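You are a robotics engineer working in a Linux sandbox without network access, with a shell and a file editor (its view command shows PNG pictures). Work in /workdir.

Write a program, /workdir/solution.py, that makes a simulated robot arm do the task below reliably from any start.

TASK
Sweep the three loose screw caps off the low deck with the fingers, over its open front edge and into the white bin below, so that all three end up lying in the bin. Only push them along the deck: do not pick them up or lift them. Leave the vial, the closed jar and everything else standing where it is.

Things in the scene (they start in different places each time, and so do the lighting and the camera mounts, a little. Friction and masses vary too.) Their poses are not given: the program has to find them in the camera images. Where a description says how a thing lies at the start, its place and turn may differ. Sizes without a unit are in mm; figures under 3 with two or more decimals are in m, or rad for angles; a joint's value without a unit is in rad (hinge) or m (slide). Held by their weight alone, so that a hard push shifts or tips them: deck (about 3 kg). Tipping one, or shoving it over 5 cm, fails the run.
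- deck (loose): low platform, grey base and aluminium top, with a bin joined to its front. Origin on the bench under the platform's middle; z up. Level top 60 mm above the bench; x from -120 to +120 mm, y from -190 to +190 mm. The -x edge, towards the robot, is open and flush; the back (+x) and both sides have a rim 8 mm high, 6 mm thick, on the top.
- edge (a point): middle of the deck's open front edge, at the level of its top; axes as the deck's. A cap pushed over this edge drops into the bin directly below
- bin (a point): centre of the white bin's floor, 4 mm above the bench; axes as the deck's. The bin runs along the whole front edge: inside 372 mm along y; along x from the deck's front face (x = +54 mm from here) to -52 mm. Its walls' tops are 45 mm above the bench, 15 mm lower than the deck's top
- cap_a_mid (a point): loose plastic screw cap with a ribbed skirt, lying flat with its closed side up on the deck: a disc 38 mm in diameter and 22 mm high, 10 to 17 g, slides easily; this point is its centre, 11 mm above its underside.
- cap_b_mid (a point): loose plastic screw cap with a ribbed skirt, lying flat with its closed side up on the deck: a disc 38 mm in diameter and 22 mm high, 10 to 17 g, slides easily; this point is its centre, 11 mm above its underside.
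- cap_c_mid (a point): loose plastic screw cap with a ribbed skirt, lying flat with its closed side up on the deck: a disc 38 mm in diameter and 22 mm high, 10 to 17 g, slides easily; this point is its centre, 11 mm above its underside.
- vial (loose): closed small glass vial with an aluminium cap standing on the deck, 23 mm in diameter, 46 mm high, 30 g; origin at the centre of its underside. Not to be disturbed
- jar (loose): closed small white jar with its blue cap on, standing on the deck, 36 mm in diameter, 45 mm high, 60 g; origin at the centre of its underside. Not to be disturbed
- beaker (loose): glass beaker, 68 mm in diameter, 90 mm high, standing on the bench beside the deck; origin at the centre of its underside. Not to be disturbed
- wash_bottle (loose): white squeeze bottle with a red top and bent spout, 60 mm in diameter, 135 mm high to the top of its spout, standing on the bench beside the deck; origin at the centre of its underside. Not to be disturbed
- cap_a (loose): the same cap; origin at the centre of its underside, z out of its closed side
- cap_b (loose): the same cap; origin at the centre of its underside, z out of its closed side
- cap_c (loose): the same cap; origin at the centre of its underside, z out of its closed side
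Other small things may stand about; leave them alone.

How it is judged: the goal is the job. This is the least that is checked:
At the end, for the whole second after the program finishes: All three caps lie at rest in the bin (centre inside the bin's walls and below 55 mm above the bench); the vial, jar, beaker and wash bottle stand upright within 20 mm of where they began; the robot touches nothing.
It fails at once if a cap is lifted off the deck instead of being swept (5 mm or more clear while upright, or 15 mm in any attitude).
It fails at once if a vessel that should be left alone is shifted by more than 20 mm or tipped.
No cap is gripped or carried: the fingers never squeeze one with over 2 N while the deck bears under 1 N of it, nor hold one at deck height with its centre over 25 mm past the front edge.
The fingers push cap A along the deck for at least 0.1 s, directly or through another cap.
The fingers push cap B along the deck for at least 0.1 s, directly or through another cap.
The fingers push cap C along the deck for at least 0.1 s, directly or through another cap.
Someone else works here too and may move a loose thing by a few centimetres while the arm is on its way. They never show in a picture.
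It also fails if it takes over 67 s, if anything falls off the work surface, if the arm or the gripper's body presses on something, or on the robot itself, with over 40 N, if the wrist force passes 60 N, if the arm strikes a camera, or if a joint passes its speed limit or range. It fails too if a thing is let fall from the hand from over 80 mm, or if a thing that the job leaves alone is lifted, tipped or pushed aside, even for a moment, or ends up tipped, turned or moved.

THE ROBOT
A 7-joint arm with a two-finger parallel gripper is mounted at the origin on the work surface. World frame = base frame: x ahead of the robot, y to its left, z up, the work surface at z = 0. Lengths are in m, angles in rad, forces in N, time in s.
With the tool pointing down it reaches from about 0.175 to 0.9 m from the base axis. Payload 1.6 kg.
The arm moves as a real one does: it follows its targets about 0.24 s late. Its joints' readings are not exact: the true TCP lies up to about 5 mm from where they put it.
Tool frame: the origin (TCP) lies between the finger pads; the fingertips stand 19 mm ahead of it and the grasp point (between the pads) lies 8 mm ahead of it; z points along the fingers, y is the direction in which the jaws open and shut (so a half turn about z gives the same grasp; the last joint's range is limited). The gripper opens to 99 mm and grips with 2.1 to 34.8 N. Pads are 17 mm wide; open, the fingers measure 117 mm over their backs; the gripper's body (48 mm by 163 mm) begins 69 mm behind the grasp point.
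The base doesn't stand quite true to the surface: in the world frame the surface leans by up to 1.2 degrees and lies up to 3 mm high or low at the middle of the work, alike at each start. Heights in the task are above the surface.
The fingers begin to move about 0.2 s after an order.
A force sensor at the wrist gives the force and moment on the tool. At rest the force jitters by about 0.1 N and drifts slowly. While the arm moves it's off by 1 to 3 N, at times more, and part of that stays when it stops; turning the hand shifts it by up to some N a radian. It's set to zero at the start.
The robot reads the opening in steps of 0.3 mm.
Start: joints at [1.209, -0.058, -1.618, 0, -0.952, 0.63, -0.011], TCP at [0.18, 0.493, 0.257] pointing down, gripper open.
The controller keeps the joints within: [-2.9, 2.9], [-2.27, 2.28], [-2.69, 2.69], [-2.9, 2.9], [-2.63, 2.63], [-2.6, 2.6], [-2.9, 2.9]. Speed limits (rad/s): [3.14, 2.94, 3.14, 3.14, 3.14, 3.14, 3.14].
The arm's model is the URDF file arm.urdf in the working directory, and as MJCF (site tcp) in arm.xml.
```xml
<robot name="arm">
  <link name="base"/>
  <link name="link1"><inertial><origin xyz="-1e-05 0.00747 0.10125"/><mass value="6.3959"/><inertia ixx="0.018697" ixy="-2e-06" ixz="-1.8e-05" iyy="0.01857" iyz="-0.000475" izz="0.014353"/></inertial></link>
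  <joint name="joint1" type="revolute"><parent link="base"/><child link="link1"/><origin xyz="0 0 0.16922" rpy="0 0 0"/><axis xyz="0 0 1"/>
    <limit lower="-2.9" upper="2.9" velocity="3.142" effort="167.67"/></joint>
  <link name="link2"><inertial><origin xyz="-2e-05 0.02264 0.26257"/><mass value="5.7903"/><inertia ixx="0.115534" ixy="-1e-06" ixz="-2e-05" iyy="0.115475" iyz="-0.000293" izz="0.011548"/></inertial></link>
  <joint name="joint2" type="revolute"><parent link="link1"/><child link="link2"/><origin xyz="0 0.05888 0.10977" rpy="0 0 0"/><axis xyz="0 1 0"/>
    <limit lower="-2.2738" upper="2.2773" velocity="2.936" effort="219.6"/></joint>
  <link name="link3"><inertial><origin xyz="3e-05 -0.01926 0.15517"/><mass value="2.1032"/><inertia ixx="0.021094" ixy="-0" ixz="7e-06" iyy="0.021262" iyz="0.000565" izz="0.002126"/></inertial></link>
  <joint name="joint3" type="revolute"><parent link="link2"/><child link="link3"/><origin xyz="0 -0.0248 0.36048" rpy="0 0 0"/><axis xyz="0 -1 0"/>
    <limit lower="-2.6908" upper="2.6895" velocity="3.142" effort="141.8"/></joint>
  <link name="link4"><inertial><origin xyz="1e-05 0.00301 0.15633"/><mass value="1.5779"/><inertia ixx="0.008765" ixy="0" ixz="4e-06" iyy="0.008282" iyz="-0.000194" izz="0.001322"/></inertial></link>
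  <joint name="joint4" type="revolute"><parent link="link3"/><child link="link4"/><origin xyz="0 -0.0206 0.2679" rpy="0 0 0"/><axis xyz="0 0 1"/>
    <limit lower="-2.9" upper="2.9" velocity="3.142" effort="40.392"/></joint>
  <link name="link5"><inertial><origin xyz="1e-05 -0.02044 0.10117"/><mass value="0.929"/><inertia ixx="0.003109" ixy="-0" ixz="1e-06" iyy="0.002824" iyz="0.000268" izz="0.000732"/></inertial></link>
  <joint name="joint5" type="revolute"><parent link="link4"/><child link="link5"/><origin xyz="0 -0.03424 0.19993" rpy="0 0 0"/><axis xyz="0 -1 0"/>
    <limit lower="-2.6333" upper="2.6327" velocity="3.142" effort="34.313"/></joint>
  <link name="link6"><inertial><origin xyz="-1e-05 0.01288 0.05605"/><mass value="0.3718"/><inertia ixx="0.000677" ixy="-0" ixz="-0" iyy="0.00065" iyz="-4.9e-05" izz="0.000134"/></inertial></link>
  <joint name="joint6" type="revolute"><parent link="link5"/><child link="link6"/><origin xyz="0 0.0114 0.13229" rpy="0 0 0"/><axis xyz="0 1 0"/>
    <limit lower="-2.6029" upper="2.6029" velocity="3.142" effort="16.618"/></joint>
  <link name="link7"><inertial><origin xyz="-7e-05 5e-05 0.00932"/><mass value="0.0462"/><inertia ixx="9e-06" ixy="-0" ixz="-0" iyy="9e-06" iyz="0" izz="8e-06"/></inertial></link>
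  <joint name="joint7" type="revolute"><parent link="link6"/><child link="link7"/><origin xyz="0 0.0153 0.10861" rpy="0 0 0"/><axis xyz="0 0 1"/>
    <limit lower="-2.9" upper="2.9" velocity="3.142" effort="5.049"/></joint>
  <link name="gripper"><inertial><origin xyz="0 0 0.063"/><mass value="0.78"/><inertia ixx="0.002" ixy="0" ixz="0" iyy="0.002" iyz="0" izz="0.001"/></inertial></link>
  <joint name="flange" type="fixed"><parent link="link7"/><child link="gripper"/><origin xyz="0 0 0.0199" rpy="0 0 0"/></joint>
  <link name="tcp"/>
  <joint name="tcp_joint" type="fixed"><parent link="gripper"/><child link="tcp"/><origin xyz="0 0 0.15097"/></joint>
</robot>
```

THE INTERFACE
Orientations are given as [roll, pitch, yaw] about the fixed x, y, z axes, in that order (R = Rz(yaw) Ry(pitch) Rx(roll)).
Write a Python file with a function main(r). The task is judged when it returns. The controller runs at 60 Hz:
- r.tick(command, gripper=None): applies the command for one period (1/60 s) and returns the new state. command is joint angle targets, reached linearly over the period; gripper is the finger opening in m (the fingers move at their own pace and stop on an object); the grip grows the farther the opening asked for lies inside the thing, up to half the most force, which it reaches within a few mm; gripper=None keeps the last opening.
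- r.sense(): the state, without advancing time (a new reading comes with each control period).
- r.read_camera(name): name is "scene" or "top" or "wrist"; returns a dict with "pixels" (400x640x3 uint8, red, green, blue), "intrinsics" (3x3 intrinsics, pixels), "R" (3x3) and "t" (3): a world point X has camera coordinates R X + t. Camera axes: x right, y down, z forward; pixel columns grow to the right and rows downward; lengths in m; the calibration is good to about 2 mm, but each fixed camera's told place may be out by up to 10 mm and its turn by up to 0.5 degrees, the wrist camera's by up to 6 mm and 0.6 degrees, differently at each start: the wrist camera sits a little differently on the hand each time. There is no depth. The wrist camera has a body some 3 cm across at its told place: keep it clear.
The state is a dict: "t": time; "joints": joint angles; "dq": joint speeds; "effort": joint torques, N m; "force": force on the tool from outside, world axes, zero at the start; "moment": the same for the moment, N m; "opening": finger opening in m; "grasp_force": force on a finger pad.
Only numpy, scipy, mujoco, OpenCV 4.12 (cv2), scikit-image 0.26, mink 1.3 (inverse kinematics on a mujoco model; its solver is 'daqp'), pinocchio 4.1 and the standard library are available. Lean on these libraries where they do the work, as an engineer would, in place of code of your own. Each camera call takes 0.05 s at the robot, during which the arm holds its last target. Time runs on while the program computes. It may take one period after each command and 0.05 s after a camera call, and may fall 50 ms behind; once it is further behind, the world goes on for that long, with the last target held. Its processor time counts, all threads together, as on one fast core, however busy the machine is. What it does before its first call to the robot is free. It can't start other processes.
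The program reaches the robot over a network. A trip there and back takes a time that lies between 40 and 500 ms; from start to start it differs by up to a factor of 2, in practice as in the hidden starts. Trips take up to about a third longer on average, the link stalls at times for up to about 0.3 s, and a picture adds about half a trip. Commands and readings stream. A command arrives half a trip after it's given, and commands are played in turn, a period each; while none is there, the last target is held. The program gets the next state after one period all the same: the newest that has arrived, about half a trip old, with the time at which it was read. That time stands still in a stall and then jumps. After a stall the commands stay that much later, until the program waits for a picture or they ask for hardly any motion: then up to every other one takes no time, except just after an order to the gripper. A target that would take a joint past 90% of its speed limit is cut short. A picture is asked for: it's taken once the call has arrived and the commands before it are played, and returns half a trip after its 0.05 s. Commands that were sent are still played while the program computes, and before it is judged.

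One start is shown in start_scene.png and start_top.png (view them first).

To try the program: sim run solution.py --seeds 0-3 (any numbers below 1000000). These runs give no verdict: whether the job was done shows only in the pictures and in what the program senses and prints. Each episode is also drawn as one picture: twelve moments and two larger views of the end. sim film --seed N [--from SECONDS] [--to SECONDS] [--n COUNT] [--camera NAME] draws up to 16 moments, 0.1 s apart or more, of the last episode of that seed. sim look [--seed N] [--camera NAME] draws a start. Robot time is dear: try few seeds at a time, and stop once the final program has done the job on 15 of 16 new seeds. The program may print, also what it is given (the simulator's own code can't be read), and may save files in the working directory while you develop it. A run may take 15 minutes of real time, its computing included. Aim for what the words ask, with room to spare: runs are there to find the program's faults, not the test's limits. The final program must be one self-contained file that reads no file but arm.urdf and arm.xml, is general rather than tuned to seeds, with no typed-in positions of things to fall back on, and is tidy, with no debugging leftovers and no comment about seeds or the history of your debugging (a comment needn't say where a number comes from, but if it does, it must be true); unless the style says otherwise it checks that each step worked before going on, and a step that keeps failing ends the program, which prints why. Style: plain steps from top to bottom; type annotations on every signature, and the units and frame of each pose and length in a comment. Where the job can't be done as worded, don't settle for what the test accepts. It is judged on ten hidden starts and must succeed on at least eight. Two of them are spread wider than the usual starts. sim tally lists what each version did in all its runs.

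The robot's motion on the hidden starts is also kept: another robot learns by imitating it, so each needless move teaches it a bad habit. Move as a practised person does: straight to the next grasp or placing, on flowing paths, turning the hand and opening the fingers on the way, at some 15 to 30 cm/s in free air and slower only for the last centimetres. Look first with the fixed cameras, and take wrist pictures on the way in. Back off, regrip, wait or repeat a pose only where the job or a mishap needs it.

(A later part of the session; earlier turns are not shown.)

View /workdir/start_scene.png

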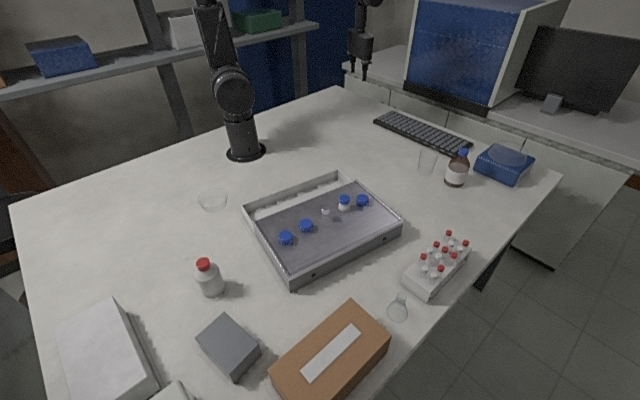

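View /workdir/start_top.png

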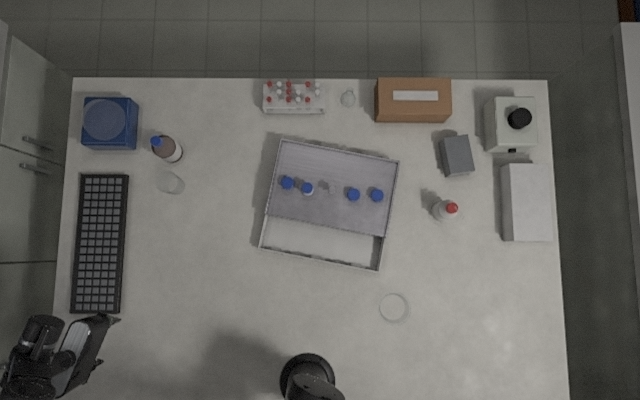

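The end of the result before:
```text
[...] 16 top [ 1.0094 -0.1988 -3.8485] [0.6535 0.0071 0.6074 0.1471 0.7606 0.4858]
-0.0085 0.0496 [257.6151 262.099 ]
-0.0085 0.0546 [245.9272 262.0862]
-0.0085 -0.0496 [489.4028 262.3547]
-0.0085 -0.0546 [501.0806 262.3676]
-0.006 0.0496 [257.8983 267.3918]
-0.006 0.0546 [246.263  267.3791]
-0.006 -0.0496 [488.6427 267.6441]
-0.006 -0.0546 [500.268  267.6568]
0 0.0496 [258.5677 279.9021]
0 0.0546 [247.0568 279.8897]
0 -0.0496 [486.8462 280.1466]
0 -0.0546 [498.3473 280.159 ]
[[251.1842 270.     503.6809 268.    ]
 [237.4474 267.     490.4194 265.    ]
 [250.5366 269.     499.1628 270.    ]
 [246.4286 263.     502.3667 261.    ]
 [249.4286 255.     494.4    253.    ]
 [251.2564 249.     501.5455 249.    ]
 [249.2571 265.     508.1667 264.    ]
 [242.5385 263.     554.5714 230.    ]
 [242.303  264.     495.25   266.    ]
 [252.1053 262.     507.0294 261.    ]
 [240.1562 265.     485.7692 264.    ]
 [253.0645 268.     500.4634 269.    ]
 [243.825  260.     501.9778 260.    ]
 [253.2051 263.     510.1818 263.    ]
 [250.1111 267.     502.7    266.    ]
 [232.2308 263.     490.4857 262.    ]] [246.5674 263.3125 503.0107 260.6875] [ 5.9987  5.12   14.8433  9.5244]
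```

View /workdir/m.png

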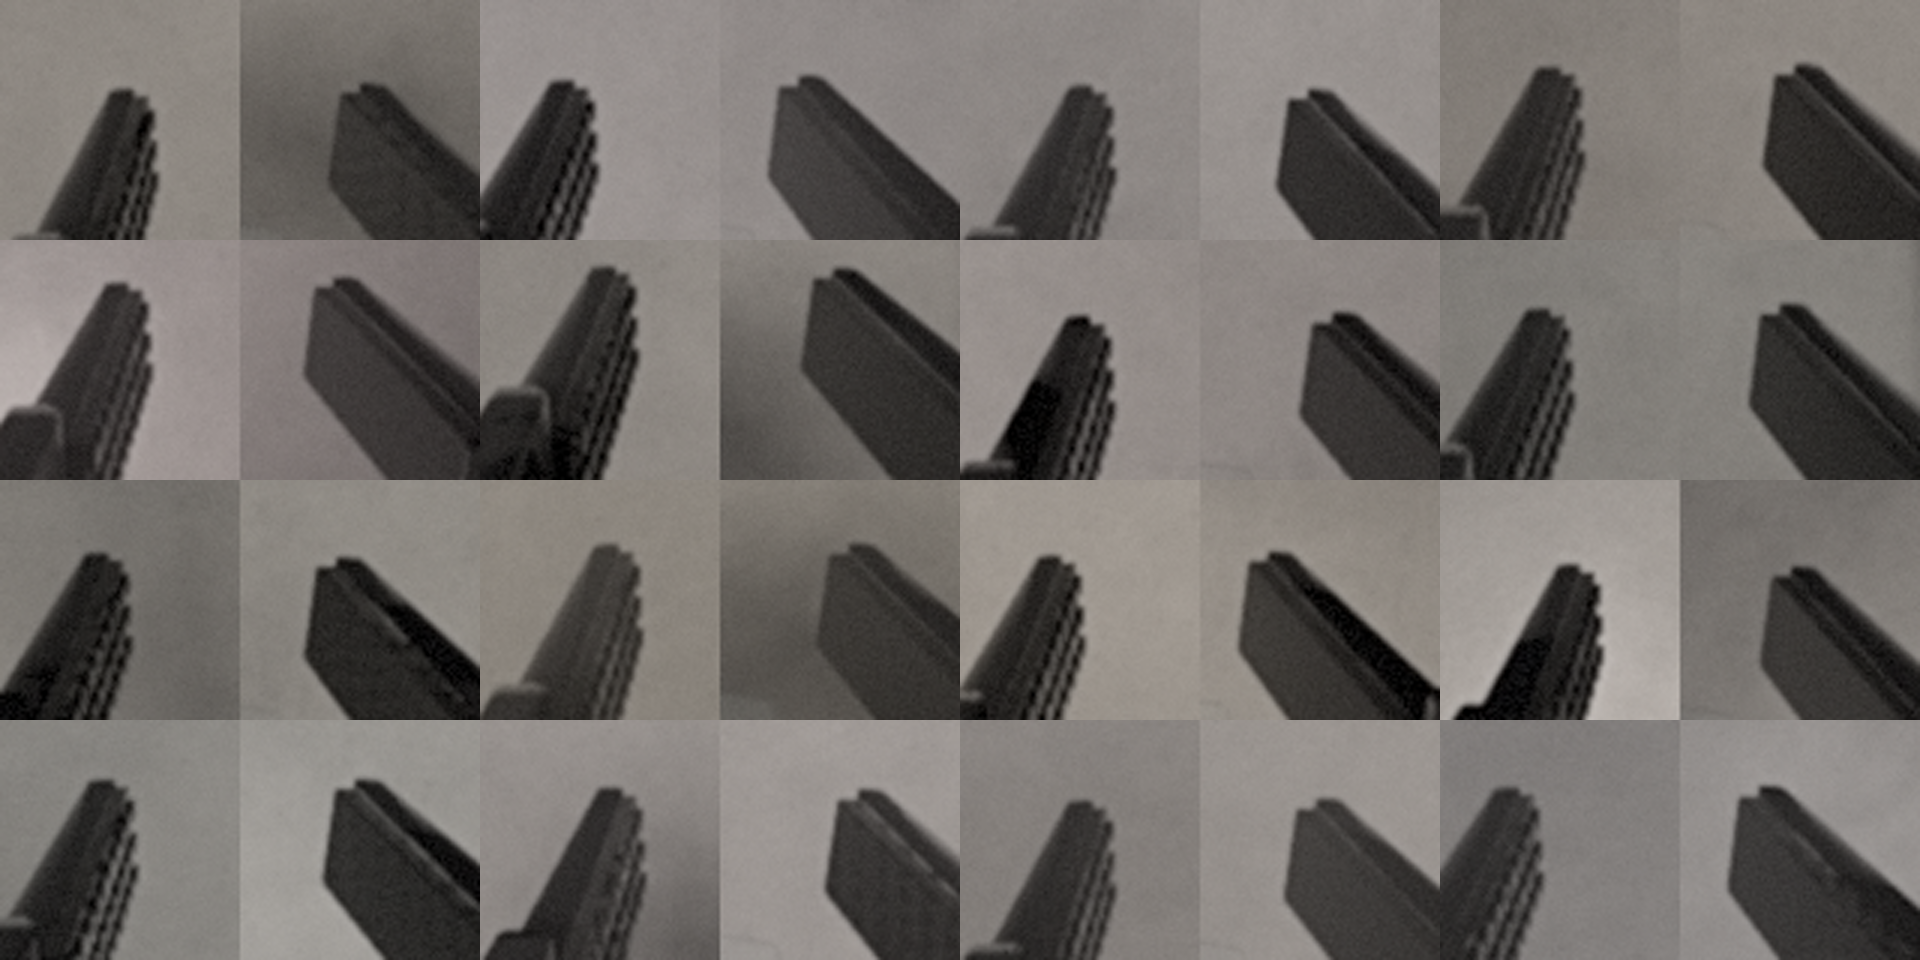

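```bash
cd /workdir; cat > solution.py <<'E'
"""Sweep three loose screw caps off a deck into the bin along its front edge.

The fixed cameras find the deck and tell the caps from the jar. Wrist pictures taken on the
way in find the vial and follow whatever has been moved. Each cap is then pushed over the
edge, cradled against the sides of the two nearly shut fingers.

Units: m, rad, s, N. Frames:
  world  the robot's base: x ahead, y left, z up from the bench.
  deck   origin under the platform's middle: x towards the back rim, z up from the bench.
  tool   origin at the TCP: z along the fingers, y along the jaws' travel, x the way they push.
A deck pose is (x, y, yaw) in the world frame. A hand pose is (x, y, z, heading) of the point
between the fingertips, hand pointing down; at heading 0 it pushes along its frame's -x.
"""
from dataclasses import dataclass
from itertools import product
from typing import Any

import cv2
import mink
import mujoco
import numpy as np
from scipy.optimize import least_squares, linear_sum_assignment
from scipy.spatial.distance import cdist
from scipy.spatial.transform import Rotation
from skimage.feature import peak_local_max
from skimage.segmentation import watershed

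Array = np.ndarray

# The deck and its bin (m, deck frame).
DECK_Z = 0.060
EDGE_X = -0.120
RIM_X, RIM_Y = 0.114, 0.184  # inner faces of the back and side rims
RIM_WIDTH, RIM_Z = 0.006, 0.068
BIN_X, BIN_Y = -0.226, 0.186  # inner faces of the bin's front and side walls
BIN_FLOOR_Z, BIN_WALL_Z = 0.004, 0.045

# The things on it: radii and heights (m).
CAP_COUNT = 3
CAP_RADIUS, CAP_HEIGHT = 0.019, 0.022
JAR_RADIUS, JAR_HEIGHT, LID_HEIGHT = 0.018, 0.045, 0.013
VIAL_RADIUS, VIAL_HEIGHT, VIAL_TOP_RADIUS = 0.0115, 0.046, 0.0105
CAP_MID_Z = DECK_Z + CAP_HEIGHT / 2  # m above the bench
LID_MID_Z = DECK_Z + JAR_HEIGHT - LID_HEIGHT / 2  # m above the bench

# The hand (m, tool frame).
TIP_Z = 0.019
FINGER_HALF_WIDTH, FINGER_THICKNESS = 0.0085, 0.009
BODY_CORNER = (0.024, 0.082, -0.061)
PUSH_OPENING = 0.022  # narrower than a cap, so that the fingers cradle it and cannot grip it
CAP_LEAD = FINGER_HALF_WIDTH + float(np.sqrt(CAP_RADIUS**2 - (PUSH_OPENING / 2) ** 2))

# Fingertip heights (m above the bench).
SURVEY_Z = 0.255  # the wrist camera sees the whole deck
TRAVEL_Z = DECK_Z + 0.075  # clear of the jar and the vial
DIVE_Z = DECK_Z + 0.048  # the last stretch down is vertical
PUSH_Z = DECK_Z + 0.012
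OVER_RIM_Z = DECK_Z + 0.016

PERIOD = 1 / 60  # s
TRAVEL_SPEED, DIVE_SPEED, PUSH_SPEED = 0.27, 0.17, 0.13  # m/s
TURN_SPEED = 1.2  # rad/s
BLEND_TIME = 0.3  # s over which starts, corners and stops are rounded
BUMP_FORCE = 10.0  # N; a cap slides at well under 1 N
ROOM = 0.014  # m wanted between a stroke and its neighbours
MOVED = 0.010  # m; a thing seen this far from its last place has been moved
MAX_MISHAPS = 4


class Failure(Exception):
    """The job cannot go on."""


class Mishap(Exception):
    """A step went wrong; a fresh look at the deck may put it right."""


@dataclass
class View:
    """One picture and its geometry."""

    gray: Array  # logarithm of the brightness
    blue: Array  # 1 where a pixel has the caps' colour, else 0
    usable: Array  # 0 where the hand hides the scene, else 1
    matrix: Array  # 3x4, world point (m) to pixel
    eye: Array  # the camera's place (m, world frame)


@dataclass
class Layout:
    """Where things are believed to be."""

    deck: Array  # deck pose (m, m, rad; world frame)
    caps: Array  # (n, 2) caps still on the deck (m, deck frame)
    jar: Array  # (m, deck frame)
    vial: Array | None  # (m, deck frame); too faint for the fixed cameras
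    landed: Array  # (n, 2) caps seen in the bin (m, deck frame)


@dataclass
class Stroke:
    """One push of a cap over the edge."""

    path: Array  # (n, 4) hand poses, from behind the cap to past the edge (m, rad; deck frame)
    clearance: float  # least gap to the jar and the vial (m)
    cost: float  # 0 for a straight push with room all round


# ---------------------------------------------------------------- geometry

def turn(angle: float) -> Array:
    """2x2 rotation by an angle (rad)."""
    return np.array([[np.cos(angle), -np.sin(angle)], [np.sin(angle), np.cos(angle)]])


def to_world(deck: Array, points: Any) -> Array:
    """Points (x, y[, z]) or hand poses from the deck frame to the world frame (m, rad)."""
    result = np.array(points, float)
    result[..., :2] = result[..., :2] @ turn(deck[2]).T + deck[:2]
    result[..., 3:] += deck[2]
    return result


def eye_over(view: View, deck: Array) -> Array:
    """The camera's place (m, deck frame)."""
    return np.append((view.eye[:2] - deck[:2]) @ turn(deck[2]), view.eye[2])


def along_ray(eye: Array, points: Array, z_from: float, z_to: float) -> Array:
    """Slide points (x, y) along their lines of sight to another height (m, the eye's frame)."""
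    return eye[:2] + (points - eye[:2]) * (eye[2] - z_to) / (eye[2] - z_from)


def project(matrix: Array, points: Array) -> Array:
    """Pixels of points (m, in the frame that the 3x4 camera matrix takes)."""
    rays = points @ matrix[:, :3].T + matrix[:, 3]
    return rays[..., :2] / rays[..., 2:]


def paint_hull(image: Array, pixels: Array, value: float) -> None:
    """Fill the convex hull of some pixels."""
    cv2.fillConvexPoly(image, cv2.convexHull(np.round(pixels * 16).astype(np.int32)), value, shift=4)


def cylinder(centre: Array, radius: float, z_low: float, z_high: float) -> Array:
    """Points round both ends of an upright cylinder (m, the centre's frame)."""
    return np.array([[*(centre + radius * turn(angle)[0]), z]
                     for angle in np.linspace(0, 2 * np.pi, 16, endpoint=False) for z in (z_low, z_high)])


def plan_view(view: View, image: Array, deck: Array, z: float, low: Array, high: Array, step: float) -> Array:
    """Resample an image on the level z between the corners low and high (m, deck frame).

    Columns run along the deck's x and rows along its y, step (m) apart.
    """
    grid = np.zeros((4, 3))
    grid[:2, :2] = turn(deck[2]) * step
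    grid[:, 2] = [*to_world(deck, low), z, 1]
    size = np.round((high - low) / step).astype(int) + 1
    return cv2.warpPerspective(image, view.matrix @ grid, tuple(size.tolist()),
                               flags=cv2.INTER_LINEAR | cv2.WARP_INVERSE_MAP)


# ---------------------------------------------------------------- pictures

def make_view(shot: dict[str, Any], shift: Array, usable: Array | None = None) -> View:
    """Prepare a camera reading; shift (m, camera frame) is added to its told translation."""
    red, green, blue = cv2.split(cv2.GaussianBlur(shot["pixels"].astype(np.float32), (3, 3), 0.6))
    brightness = (red + green + blue) / 3
    is_blue = blue - (red + green) / 2 > 0.22 * (brightness + 20)
    rotation, translation = np.asarray(shot["R"]), np.asarray(shot["t"]) + shift
    return View(gray=np.log(brightness + 10), blue=is_blue.astype(np.float32),
                usable=np.ones_like(brightness) if usable is None else usable,
                matrix=np.asarray(shot["intrinsics"]) @ np.column_stack([rotation, translation]),
                eye=-rotation.T @ translation)


class WristCamera:
    """The wrist camera, with its mounting error taken out by a look at the open fingertips."""

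    def __init__(self, r: Any, tool: Array) -> None:
        """tool: the 4x4 pose of the resting TCP (m, world frame)."""
        self.r = r
        shot, opening = r.read_camera("wrist"), r.sense()["opening"]
        # The fingertips' edges on the camera's side (m, tool frame).
        tips = np.array([[-0.008, side * (opening + FINGER_THICKNESS) / 2, TIP_Z] for side in (1, -1)])
        told = make_view(shot, np.zeros(3))
        seen = np.array([self.find_tip(told.gray, pixel) for pixel in project(told.matrix @ tool, tips)])
        in_camera = (tips @ tool[:3, :3].T + tool[:3, 3]) @ np.asarray(shot["R"]).T + shot["t"]
        lens = np.asarray(shot["intrinsics"]) @ np.eye(3, 4)
        fit = least_squares(lambda shift: (project(lens, in_camera + shift) - seen).ravel(), np.zeros(3))
        plausible = np.abs(fit.fun).max() < 4 and np.linalg.norm(fit.x) < 0.012
        self.shift = fit.x if plausible else np.zeros(3)  # m, camera frame
        self.usable = self.mask_hand(make_view(shot, self.shift), tool)

    @staticmethod
    def find_tip(gray: Array, expected: Array) -> Array:
        """Topmost pixel of the dark finger that should end near the expected pixel."""
        left, top = np.round(expected).astype(int) - 35
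        darkness = cv2.morphologyEx(gray, cv2.MORPH_BLACKHAT, np.ones((1, 61), np.uint8))
        window = darkness[top:top + 70, left:left + 70]
        _, labels, stats, _ = cv2.connectedComponentsWithStats((window > 0.5 * window.max()).astype(np.uint8))
        rows, columns = np.nonzero(labels == 1 + np.argmax(stats[1:, cv2.CC_STAT_AREA]))
        return np.array([left + columns[rows <= rows.min() + 3].mean(), top + rows.min()])

    @staticmethod
    def mask_hand(view: View, tool: Array) -> Array:
        """0 where the pushing hand hides the scene, else 1; tool as for the constructor."""
        x, y, z = BODY_CORNER
        inner, outer = PUSH_OPENING / 2, PUSH_OPENING / 2 + FINGER_THICKNESS
        boxes = [((-x, x), (-y, y), (z - 0.03, z))]  # m, tool frame
        boxes += [((-FINGER_HALF_WIDTH, FINGER_HALF_WIDTH), (side * inner, side * outer), (z, TIP_Z))
                  for side in (1, -1)]
        usable = np.ones_like(view.gray)
        for box in boxes:
            paint_hull(usable, project(view.matrix @ tool, np.array(list(product(*box)))), 0)
        return cv2.erode(usable, np.ones((7, 7), np.uint8))

    def look(self) -> View:
        """Take a picture."""
        return make_view(self.r.read_camera("wrist"), self.shift, self.usable)


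def fit_deck(view: View, guess: Array, reach: float, swing: float) -> Array:
    """The deck pose (world frame), within reach (m) and swing (rad) of a guess, whose outline fits best."""
    step, slack = 0.003, int(reach / 0.003)
    high = np.array([RIM_X, RIM_Y]) + reach + 0.03
    low = np.array([BIN_X, -RIM_Y]) - reach - 0.03
    back, side = RIM_X + RIM_WIDTH / 2, RIM_Y + RIM_WIDTH / 2
    # The middle (x, y, z) of each line of the outline (m, deck frame), and the axis across it.
    lines = [(back, 0, RIM_Z, 0), (EDGE_X, 0, DECK_Z, 0), (BIN_X - 0.002, 0, BIN_WALL_Z, 0),
             (0, side, RIM_Z, 1), (0, -side, RIM_Z, 1)]
    inner = cv2.erode(view.usable, np.ones((5, 5), np.uint8))
    best_score, best = -np.inf, guess
    for yaw in guess[2] + np.arange(-swing, swing + 0.01, 0.025):
        pose = np.append(guess[:2], yaw)
        gray = plan_view(view, view.gray, pose, DECK_Z, low, high, step)
        usable = cv2.erode(plan_view(view, inner, pose, DECK_Z, low, high, step), None) > 0.99
        slope_x, slope_y = (np.minimum(np.abs(cv2.Sobel(gray, -1, 1 - axis, axis)) / 8, 0.05) for axis in (0, 1))
        contrast = (slope_x - slope_y) * usable
        edges = (cv2.blur(contrast, (3, int(2 * side / step))), cv2.blur(-contrast, (int(2 * back / step), 3)))
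        score = np.zeros((2 * slack + 1, 2 * slack + 1))
        for x, y, z, axis in lines:
            middle = along_ray(eye_over(view, pose), np.array([x, y]), z, DECK_Z)
            column, row = np.round((middle - low) / step).astype(int)
            score += edges[axis][row - slack:row + slack + 1, column - slack:column + slack + 1]
        _, peak, _, cell = cv2.minMaxLoc(score)
        if peak > best_score:
            best_score, best = peak, np.append(to_world(pose, (np.array(cell) - slack) * step), yaw)
    if best_score < 0.04:
        raise Failure("the deck's outline cannot be made out")
    return best


def find_discs(view: View, deck: Array, z: float, low: Array, high: Array, least_radius: float) -> tuple[Array, Array]:
    """Centres of the blue discs on the level z between two corners (m, deck frame).

    Also returns, for each, whether it is wholly in view.
    """
    step, low, high = 0.0015, low - 0.03, high + 0.03
    blue = plan_view(view, view.blue * view.usable, deck, z, low, high, step) > 0.5
    hidden = cv2.erode(plan_view(view, view.usable, deck, z, low, high, step), None) < 0.5
    solid = np.zeros(blue.shape, np.uint8)
    outlines, _ = cv2.findContours(blue.astype(np.uint8), cv2.RETR_EXTERNAL, cv2.CHAIN_APPROX_SIMPLE)
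    cv2.drawContours(solid, outlines, -1, 1, cv2.FILLED)
    depth = cv2.GaussianBlur(cv2.distanceTransform(solid, cv2.DIST_L2, 5), (0, 0), 1) * step
    peaks = peak_local_max(depth, min_distance=int(0.026 / step), threshold_abs=least_radius,
                           exclude_border=False, p_norm=2)
    markers = np.zeros(blue.shape, int)
    markers[tuple(peaks.T)] = 1 + np.arange(len(peaks))
    labels = watershed(-depth, markers, mask=solid)
    cells = [np.nonzero(labels == 1 + index) for index in range(len(peaks))]
    centres = np.array([low + step * np.mean(cell, axis=1)[::-1] for cell in cells]).reshape(-1, 2)
    whole = np.array([hidden[cell].sum() < 5 for cell in cells], bool)
    inside = np.all((centres > low + 0.03) & (centres < high - 0.03), axis=1)
    return centres[inside], whole[inside]


def discs_on_deck(view: View, deck: Array) -> tuple[Array, Array]:
    """The caps and the jar's lid as they appear at a cap's mid height (m, deck frame); see find_discs."""
    return find_discs(view, deck, CAP_MID_Z, np.array([EDGE_X, -RIM_Y - 0.02]),
                      np.array([RIM_X + 0.01, RIM_Y + 0.02]), 0.011)


def caps_in_bin(view: View, deck: Array) -> Array:
    """Centres of the caps seen in the bin, lying in any attitude (m, deck frame)."""
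    return find_discs(view, deck, BIN_FLOOR_Z + CAP_HEIGHT / 2, np.array([BIN_X - 0.005, -BIN_Y - 0.005]),
                      np.array([EDGE_X, BIN_Y + 0.005]), 0.006)[0]


def pick_jar(scene: View, deck: Array, as_caps: Array, as_jars: Array) -> int:
    """Index of the disc that the slanting scene camera sees raised, on top of the jar.

    as_caps, as_jars: where each disc stands if it is a cap, or if it is the jar (m, deck frame).
    """
    slack, scores = 14, []  # pixels by which the two fixed cameras may disagree
    for jar in range(len(as_caps)):
        shapes = [cylinder(cap, CAP_RADIUS, DECK_Z, DECK_Z + CAP_HEIGHT) for cap in np.delete(as_caps, jar, 0)]
        shapes.append(cylinder(as_jars[jar], JAR_RADIUS, DECK_Z + JAR_HEIGHT - LID_HEIGHT, DECK_Z + JAR_HEIGHT))
        model = np.zeros_like(scene.blue)
        for shape in shapes:
            paint_hull(model, project(scene.matrix, to_world(deck, shape)), 1)
        left, top, width, height = cv2.boundingRect(model.astype(np.uint8))
        window = np.pad(scene.blue, slack)[top:top + height + 2 * slack, left:left + width + 2 * slack]
        scores.append(cv2.matchTemplate(window, model[top:top + height, left:left + width], cv2.TM_CCORR_NORMED).max())
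    return int(np.argmax(scores))


def ring_scores(view: View, usable: Array, deck: Array, z: float, radius: float, high: Array, step: float) -> Array:
    """How well a circle on the level z fits the picture's edges (at most 1) on a grid from -high to high.

    Lengths in m, deck frame. Straight streaks, such as the deck's brushing, score about 0.
    """
    gray = plan_view(view, view.gray, deck, z, -high, high, step)
    slope = (cv2.Sobel(gray, -1, 1, 0) + 1j * cv2.Sobel(gray, -1, 0, 1)) / 8
    weight = cv2.erode(plan_view(view, usable, deck, z, -high, high, step), None) > 0.99
    field = slope**2 / (np.abs(slope) ** 2 + 0.012**2) * weight
    span = np.arange(-int(radius / step) - 3, int(radius / step) + 4) * step
    offset = span + 1j * span[:, None]
    ring = np.exp(-0.5 * ((np.abs(offset) - radius) / step) ** 2)
    kernel = ring * np.exp(2j * np.angle(offset)) / ring.sum()
    return sum(cv2.filter2D(part(field).astype(np.float32), -1, part(kernel)) for part in (np.real, np.imag))


def find_vial(view: View, layout: Layout) -> tuple[Array, float]:
    """The likeliest place of the vial (m, deck frame), from the circles of its top and foot, and its score."""
    step, high = 0.001, np.array([RIM_X, RIM_Y])
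    usable = view.usable * (1 - cv2.dilate(view.blue, np.ones((7, 7), np.uint8)))
    jar = cylinder(layout.jar, JAR_RADIUS + 0.003, DECK_Z, DECK_Z + JAR_HEIGHT)
    paint_hull(usable, project(view.matrix, to_world(layout.deck, jar)), 0)
    top = ring_scores(view, usable, layout.deck, DECK_Z + VIAL_HEIGHT, VIAL_TOP_RADIUS, high, step)
    foot = ring_scores(view, usable, layout.deck, DECK_Z + 0.002, VIAL_RADIUS, high, step)
    _, score, _, cell = cv2.minMaxLoc(top + 0.5 * cv2.dilate(foot, np.ones((5, 5), np.uint8)))
    return np.array(cell) * step - high, score


# ---------------------------------------------------------------- keeping track of things

def first_look(top: View, scene: View) -> Layout:
    """Find the deck, the caps and the jar with the fixed cameras."""
    bench = np.zeros(3)  # a deck pose that leaves points in the world frame
    spots, _ = find_discs(top, bench, CAP_MID_Z, np.array([0.2, -0.55]), np.array([0.9, 0.55]), 0.011)
    if len(spots) <= CAP_COUNT:
        raise Failure("the top camera does not show the caps and the jar")
    gaps = cdist(spots, spots)
    hub = np.argmin(np.sort(gaps, axis=1)[:, :CAP_COUNT + 1].sum(axis=1))
    middle = spots[np.argsort(gaps[hub])[:CAP_COUNT + 1]].mean(axis=0)
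    deck = fit_deck(top, np.append(middle, 0), reach=0.11, swing=0.8)
    discs, _ = discs_on_deck(top, deck)
    if len(discs) != CAP_COUNT + 1:
        raise Failure(f"the deck holds {len(discs)} blue discs, not three caps and a lid")
    as_jars = along_ray(eye_over(top, deck), discs, CAP_MID_Z, LID_MID_Z)
    jar = pick_jar(scene, deck, discs, as_jars)
    return Layout(deck, np.delete(discs, jar, 0), as_jars[jar], vial=None, landed=np.empty((0, 2)))


def update_all(layout: Layout, view: View) -> None:
    """Find everything anew in a wrist picture of the whole deck."""
    layout.deck = fit_deck(view, layout.deck, reach=0.07, swing=0.25)
    discs, _ = discs_on_deck(view, layout.deck)
    as_jars = along_ray(eye_over(view, layout.deck), discs, CAP_MID_Z, LID_MID_Z)
    offsets = np.linalg.norm(as_jars - layout.jar, axis=1)
    if not np.any(offsets < 0.06):
        raise Mishap("the jar is not where it was")
    layout.jar = as_jars[np.argmin(offsets)]
    layout.caps = np.delete(discs, np.argmin(offsets), 0)
    layout.landed = caps_in_bin(view, layout.deck)
    layout.vial, _ = find_vial(view, layout)


def update_near(layout: Layout, view: View, target: int) -> None:
    """Refresh the things seen in a wrist picture from just above the target cap."""
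    discs, whole = discs_on_deck(view, layout.deck)
    discs, eye = discs[whole], eye_over(view, layout.deck)
    expected = np.vstack([layout.caps, along_ray(eye, layout.jar, LID_MID_Z, CAP_MID_Z)])
    gaps = cdist(expected, discs)
    known, seen = linear_sum_assignment(gaps**2)
    moved = gaps[known, seen] > MOVED
    if target not in known or np.any(gaps[known, seen] > 0.07):
        raise Mishap("the cap is not where it was")
    if moved.sum() > 1 or moved.all():
        raise Mishap("the deck may have been moved")
    for index, disc in zip(known, discs[seen]):
        if index < len(layout.caps):
            layout.caps[index] = disc
        else:
            layout.jar = along_ray(eye, disc, CAP_MID_Z, LID_MID_Z)
    vial, score = find_vial(view, layout)
    if score > 0.4:
        layout.vial = vial


def confirm_drop(layout: Layout, view: View, target: int) -> None:
    """Check in a wrist picture from above the bin that it holds one more cap."""
    points = np.column_stack([layout.landed, np.full(len(layout.landed), BIN_FLOOR_Z + CAP_HEIGHT / 2)])
    columns = project(view.matrix, to_world(layout.deck, points))[:, 0]
    out_of_view = layout.landed[(columns < 0) | (columns >= view.blue.shape[1])]
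    landed = np.vstack([caps_in_bin(view, layout.deck), out_of_view])
    if len(landed) <= CAP_COUNT - len(layout.caps):
        raise Mishap("the cap did not arrive in the bin")
    layout.landed = landed
    layout.caps = np.delete(layout.caps, target, 0)


# ---------------------------------------------------------------- planning

def shape_stroke(layout: Layout, target: int, swerve: float, length: float, run_up: float) -> Stroke:
    """The stroke that carries a cap sideways by swerve over its first length, then straight on.

    The fingers come down run_up short of the cap. All in m, deck frame.
    """
    x, y = layout.caps[target]
    travel = np.linspace(0, x - (EDGE_X - 0.03), 30)
    to_go = 1 - np.minimum(travel / length, 1)
    cap = np.column_stack([x - travel, y + swerve * (1 - to_go**2)])
    heading = -np.arctan(2 * swerve * to_go / length)
    heading = np.append(heading[0], heading)
    behind = np.column_stack([np.cos(heading), np.sin(heading)])
    hand = np.vstack([cap[0] + run_up * behind[0], cap]) + CAP_LEAD * behind
    across = behind[:, ::-1] * [-1, 1] * (PUSH_OPENING + FINGER_THICKNESS) / 2
    fingers, finger_radius = np.vstack([hand + across, hand - across]), 0.0095

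    things = np.vstack([layout.jar, layout.jar if layout.vial is None else layout.vial,
                        np.delete(layout.caps, target, 0)])
    radii = np.array([JAR_RADIUS, VIAL_RADIUS] + [CAP_RADIUS] * (len(things) - 2))
    gaps = np.array([cdist(cap, things).min(axis=0) - CAP_RADIUS,
                     cdist(fingers, things).min(axis=0) - finger_radius]) - radii
    weights = np.array([1, 1] + [0.3] * (len(things) - 2))
    crowding = np.sum(weights * np.maximum(1 - gaps / ROOM, 0) ** 2)
    rubbing = max(np.abs(cap[:, 1]).max() - max(abs(y), RIM_Y - CAP_RADIUS - 0.006), 0) / 0.005
    over_rim = np.any(np.abs(fingers) * [0, 1] + fingers * [1, 0] > np.array([RIM_X, RIM_Y]) - finger_radius - 0.005)
    detour = 0.1 * abs(heading[0]) + abs(swerve) + 0.3 * (1 - run_up / 0.018) + 0.2 * over_rim
    path = np.column_stack([hand, np.full(len(hand), OVER_RIM_Z if over_rim else PUSH_Z), heading])
    return Stroke(path, float(gaps[:, :2].min()), float(crowding + rubbing**2 + detour))


def plan_stroke(layout: Layout, target: int) -> Stroke:
    """The plainest stroke that takes a cap past its neighbours and over the edge."""
    straight = shape_stroke(layout, target, 0, 0.1, 0.018)
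    if straight.cost < 0.02:
        return straight
    options = product(np.linspace(-0.06, 0.06, 17), (0.04, 0.07, 0.12), (0.018, 0.010))
    return min((shape_stroke(layout, target, swerve, length, run_up)
                for swerve, length, run_up in options if abs(swerve) < 0.7 * length), key=lambda s: s.cost)


def choose_cap(layout: Layout, hand: Array) -> int:
    """The next cap: work across the deck from the right, but put off a cap that is hemmed in."""
    order = np.argsort(layout.caps[:, 1])
    return int(min(order, key=lambda index: max(plan_stroke(layout, index).cost, 0.5)))


# ---------------------------------------------------------------- motion

class Arm:
    """Moves the downward-pointing hand along rounded paths."""

    def __init__(self, r: Any, model: mujoco.MjModel) -> None:
        self.r = r
        self.state = mink.Configuration(model, np.array(r.sense()["joints"], float))
        self.task = mink.FrameTask("tcp", "site", position_cost=1.0, orientation_cost=0.5)
        self.limits = [mink.ConfigurationLimit(model)]
        tool = self.tool()
        # The hand pose last commanded (m, rad; world frame).
        self.pose = np.append(tool[:3, 3] - [0, 0, TIP_Z], np.arctan2(-tool[1, 0], -tool[0, 0]))

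    def tool(self) -> Array:
        """4x4 pose of the TCP as last commanded (m, world frame)."""
        return self.state.get_transform_frame_to_world("tcp", "site").as_matrix()

    def step(self, pose: Array) -> dict[str, Any]:
        """Command a hand pose (m, rad; world frame) for one period."""
        tool = np.eye(4)
        tool[:3, :3] = Rotation.from_euler("yz", [np.pi, pose[3]]).as_matrix()
        tool[:3, 3] = pose[:3] + [0, 0, TIP_Z]
        self.task.set_target(mink.SE3.from_matrix(tool))
        velocity = mink.solve_ik(self.state, [self.task], PERIOD, "daqp", damping=1e-4, limits=self.limits)
        self.state.integrate_inplace(velocity, PERIOD)
        self.pose = pose
        return self.r.tick(self.state.q, PUSH_OPENING)

    def follow(self, poses: Any, speeds: Any, guarded: bool = True) -> None:
        """Flow through hand poses (m, rad; world frame), each approached at its speed (m/s)."""
        poses = np.vstack([self.pose, poses])
        legs = np.diff(poses, axis=0)
        spans = np.maximum(np.linalg.norm(legs[:, :3], axis=1) / speeds, np.abs(legs[:, 3]) / TURN_SPEED)
        times = np.append(0, np.cumsum(spans))
        window = np.hanning(int(BLEND_TIME / PERIOD) + 2)[1:-1]
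        ticks = np.arange(2 - len(window), times[-1] / PERIOD + len(window)) * PERIOD
        track = [np.convolve(np.interp(ticks, times, axis), window / window.sum(), "valid") for axis in poses.T]
        rest = np.array(self.r.sense()["force"])
        for pose in np.transpose(track):
            force = self.step(pose)["force"]
            rest += 0.03 * (force - rest)  # follows the sensor's slow drift
            if guarded and np.linalg.norm(force - rest) > BUMP_FORCE:
                raise Mishap("the hand bumped into something")

    def rise(self) -> None:
        """Lift the fingers straight up, clear of everything on the deck."""
        if self.pose[2] < TRAVEL_Z - 0.005:
            self.follow([*self.pose[:2], TRAVEL_Z, self.pose[3]], DIVE_SPEED, guarded=False)

    def wait(self, duration: float) -> None:
        """Hold still for a time (s)."""
        for _ in range(int(duration / PERIOD)):
            self.step(self.pose)


# ---------------------------------------------------------------- the job

def survey(arm: Arm, camera: WristCamera, layout: Layout) -> None:
    """Pass high over the deck and find everything on it."""
    arm.rise()
    arm.follow(to_world(layout.deck, [-0.02, 0.02, SURVEY_Z, 0]), TRAVEL_SPEED)
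    update_all(layout, camera.look())


def sweep_cap(arm: Arm, camera: WristCamera, layout: Layout) -> None:
    """Reach over the next cap, look, drop in behind it, push it off and see that it landed."""
    target = choose_cap(layout, arm.pose)
    heading = plan_stroke(layout, target).path[0, 3]
    arm.follow(to_world(layout.deck, [*layout.caps[target] - [0.005, 0], TRAVEL_Z, heading]), TRAVEL_SPEED)
    update_near(layout, camera.look(), target)

    stroke = plan_stroke(layout, target)
    if stroke.clearance < 0:
        raise Mishap("the cap cannot pass the jar or the vial without touching it")
    start, end = stroke.path[0], stroke.path[-1]
    dive = [*start[:2], DIVE_Z, start[3]]
    follow_through = [EDGE_X - 0.035, end[1], TRAVEL_Z if len(layout.caps) > 1 else SURVEY_Z, end[3]]
    speeds = [DIVE_SPEED] + [PUSH_SPEED] * len(stroke.path) + [TRAVEL_SPEED]
    arm.follow(to_world(layout.deck, np.vstack([dive, stroke.path, follow_through])), speeds)
    confirm_drop(layout, camera.look(), target)


def await_rest(arm: Arm, camera: WristCamera, layout: Layout) -> None:
    """Watch the bin until no cap rolls any more."""
    for _ in range(30):
        arm.wait(0.4)
        before, layout.landed = layout.landed, caps_in_bin(camera.look(), layout.deck)
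        if len(before) == len(layout.landed) > 0 and cdist(before, layout.landed).min(axis=0).max() < 0.0015:
            return
    raise Failure("the caps do not come to rest")


def clear_deck(arm: Arm, camera: WristCamera, layout: Layout) -> None:
    """Sweep off every cap; after a mishap, survey the deck again and carry on."""
    for attempt in range(MAX_MISHAPS):
        try:
            survey(arm, camera, layout)
            while len(layout.caps):
                sweep_cap(arm, camera, layout)
            return
        except Mishap as mishap:
            print(f"Mishap {attempt + 1}: {mishap}.")
    arm.rise()
    raise Failure("too many mishaps")


MODEL = mujoco.MjModel.from_xml_path("arm.xml")


def main(r: Any) -> None:
    """Look, sweep the caps into the bin one by one, and see that all lie still there."""
    arm = Arm(r, MODEL)
    try:
        camera = WristCamera(r, arm.tool())
        top, scene = (make_view(r.read_camera(name), np.zeros(3)) for name in ("top", "scene"))
        layout = first_look(top, scene)
        clear_deck(arm, camera, layout)
        await_rest(arm, camera, layout)
        if len(layout.landed) != CAP_COUNT:
            raise Failure(f"the deck is clear, but {len(layout.landed)} caps are seen in the bin")
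        print("Done: all three caps lie at rest in the bin.")
    except Failure as failure:
        print(f"Stopped: {failure}.")
E
cat > t3.py <<'E'
import solution as S, numpy as np, pickle, glob, time, cv2, copy
np.set_printoptions(precision=4,suppress=True,linewidth=170)
class R:
    def __init__(s,L): s.L=L;s.i=2
    def read_camera(s,n): return s.L[s.i]
    def sense(s): return dict(joints=s.L[2]['q'],opening=s.L[2]['opening'])
out=[]
for f in sorted(glob.glob('data/probe*')):
    L=pickle.load(open(f,'rb'));r=R(L);arm=S.Arm(r,S.MODEL)
    t=time.time();cam=S.WristCamera(r,arm.tool());print('shift',cam.shift,time.time()-t,arm.pose)
    t=time.time();lay=S.first_look(*[S.make_view(L[i],np.zeros(3)) for i in (0,1)]);print(lay,time.time()-t)
    for i in (3,4):
        r.i=i;t=time.time();S.update_all(lay,cam.look());print(lay,time.time()-t)
    for i in (3,4,5,6,9,11,13,14):
        r.i=i;t=time.time();v=cam.look();d=S.discs_on_deck(v,lay.deck);print(i,d[0].ravel(),d[1],S.find_vial(v,lay),time.time()-t)
        if i in(3,5,13): out.append((L[i]['pixels'][...,::-1]*(.5+.5*v.usable[...,None])+v.blue[...,None]*[0,80,0]).clip(0,255).astype(np.uint8))
    print([S.plan_stroke(lay,k).cost for k in range(3)])
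cv2.imwrite('m.png',np.vstack([np.hstack(out[k:k+3]) for k in (0,3)]))
E
OMP_NUM_THREADS=1 python t3.py
```

View /workdir/m.png

```text
shift [ 0.0015  0.0025 -0.0008] 0.02208566665649414 [0.1802 0.4927 0.238  1.22  ]
Layout(deck=array([ 0.6193, -0.0864, -0.225 ]), caps=array([[-0.0302,  0.0687],
       [ 0.0211, -0.0688],
       [ 0.0076,  0.0063]]), jar=array([0.0195, 0.1341]), vial=None, landed=array([], shape=(0, 2), dtype=float64)) 0.08856701850891113
Layout(deck=array([ 0.6128, -0.088 , -0.225 ]), caps=array([[ 0.0192, -0.0715],
       [-0.0344,  0.0661],
       [-0.0062, -0.    ]]), jar=array([0.0237, 0.1281]), vial=array([ 0.015, -0.135]), landed=array([], shape=(0, 2), dtype=float64)) 0.03641867637634277
Layout(deck=array([ 0.6128, -0.088 , -0.225 ]), caps=array([[ 0.0188, -0.0717],
       [-0.0345,  0.066 ],
       [-0.0081,  0.0013]]), jar=array([0.0247, 0.127 ]), vial=array([ 0.014, -0.135]), landed=array([], shape=(0, 2), dtype=float64)) 0.03579068183898926
3 [ 0.0208  0.1362  0.0192 -0.0715 -0.0344  0.0661 -0.0062 -0.    ] [ True  True  True  True] (array([ 0.015, -0.135]), 0.6944633722305298) 0.02014613151550293
4 [ 0.0188 -0.0717  0.0205  0.1362 -0.0345  0.066  -0.0081  0.0013] [ True  True  True  True] (array([ 0.014, -0.135]), 0.7046905755996704) 0.02098703384399414
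5 [ 0.0203 -0.0725  0.0202  0.1337] [ True  True] (array([0.061, 0.111]), 0.4259113073348999) 0.02058696746826172
6 [ 0.0205 -0.0725  0.0199  0.1335] [ True  True] (array([0.064, 0.111]), 0.4447890520095825) 0.020369768142700195
9 [] [] (array([0.038, 0.032]), 0.5551531910896301) 0.019921541213989258
11 [0.0273 0.1245] [False] (array([ 0.058, -0.037]), 0.4437236189842224) 0.020383119583129883
13 [ 0.0182 -0.0694 -0.0064  0.0207 -0.0347  0.0668] [ True  True False] (array([ 0.014, -0.135]), 0.7245630025863647) 0.021361351013183594
14 [ 0.0164 -0.0683 -0.0036  0.0157] [False False] (array([ 0.015, -0.134]), 0.554976224899292) 0.021304845809936523
[0.0, 0.0, 0.0]
shift [-0.0042  0.0015 -0.0003] 0.017914533615112305 [0.1802 0.4927 0.238  1.22  ]
Layout(deck=array([0.6514, 0.0132, 0.225 ]), caps=array([[-0.0133,  0.1415],
       [-0.0266, -0.0725],
       [ 0.0003, -0.0066]]), jar=array([-0.0155, -0.1421]), vial=None, landed=array([], shape=(0, 2), dtype=float64)) 0.07929825782775879
Layout(deck=array([ 0.6554, -0.0044,  0.225 ]), caps=array([[-0.0267, -0.0759],
       [ 0.0006, -0.0084],
       [-0.0147,  0.1422]]), jar=array([-0.0137, -0.1443]), vial=array([0.042, 0.044]), landed=array([], shape=(0, 2), dtype=float64)) 0.03723645210266113
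Layout(deck=array([ 0.6584, -0.0037,  0.225 ]), caps=array([[-0.03  , -0.0758],
       [-0.0177,  0.1422],
       [-0.003 , -0.008 ]]), jar=array([-0.0172, -0.1445]), vial=array([0.04 , 0.042]), landed=array([], shape=(0, 2), dtype=float64)) 0.0370328426361084
3 [-0.0297 -0.0759 -0.0024 -0.0084 -0.0177  0.1422 -0.0225 -0.1617] [ True  True  True  True] (array([0.039, 0.044]), 0.6201391220092773) 0.0206606388092041
4 [-0.03   -0.0758 -0.0177  0.1422 -0.003  -0.008  -0.0239 -0.1603] [ True  True  True  True] (array([0.04 , 0.042]), 0.7462083101272583) 0.021012067794799805
5 [-0.0288 -0.0767 -0.0029 -0.01   -0.0171  0.1396] [ True  True  True] (array([0.012, 0.067]), 0.4741660952568054) 0.0206754207611084
6 [-0.0028 -0.0101 -0.0155  0.1395 -0.022  -0.0741] [ True  True False] (array([0.029, 0.121]), 0.48536035418510437) 0.021159887313842773
9 [ 0.0025 -0.0098] [False] (array([0.084, 0.164]), 0.3870354890823364) 0.020278453826904297
11 [ 0.0042 -0.0086] [ True] (array([0.038, 0.044]), 0.6881909966468811) 0.020128726959228516
13 [-0.0028 -0.003  -0.0306 -0.0722 -0.0228 -0.1522] [ True  True  True] (array([-0.009, -0.081]), 0.4345179498195648) 0.02064967155456543
14 [-0.0181 -0.1563 -0.0011 -0.0024 -0.0295 -0.0713] [ True False  True] (array([-0.097, -0.15 ]), 0.4739508628845215) 0.021555662155151367
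[0.0, 0.0, 0.0011642857622897727]
```

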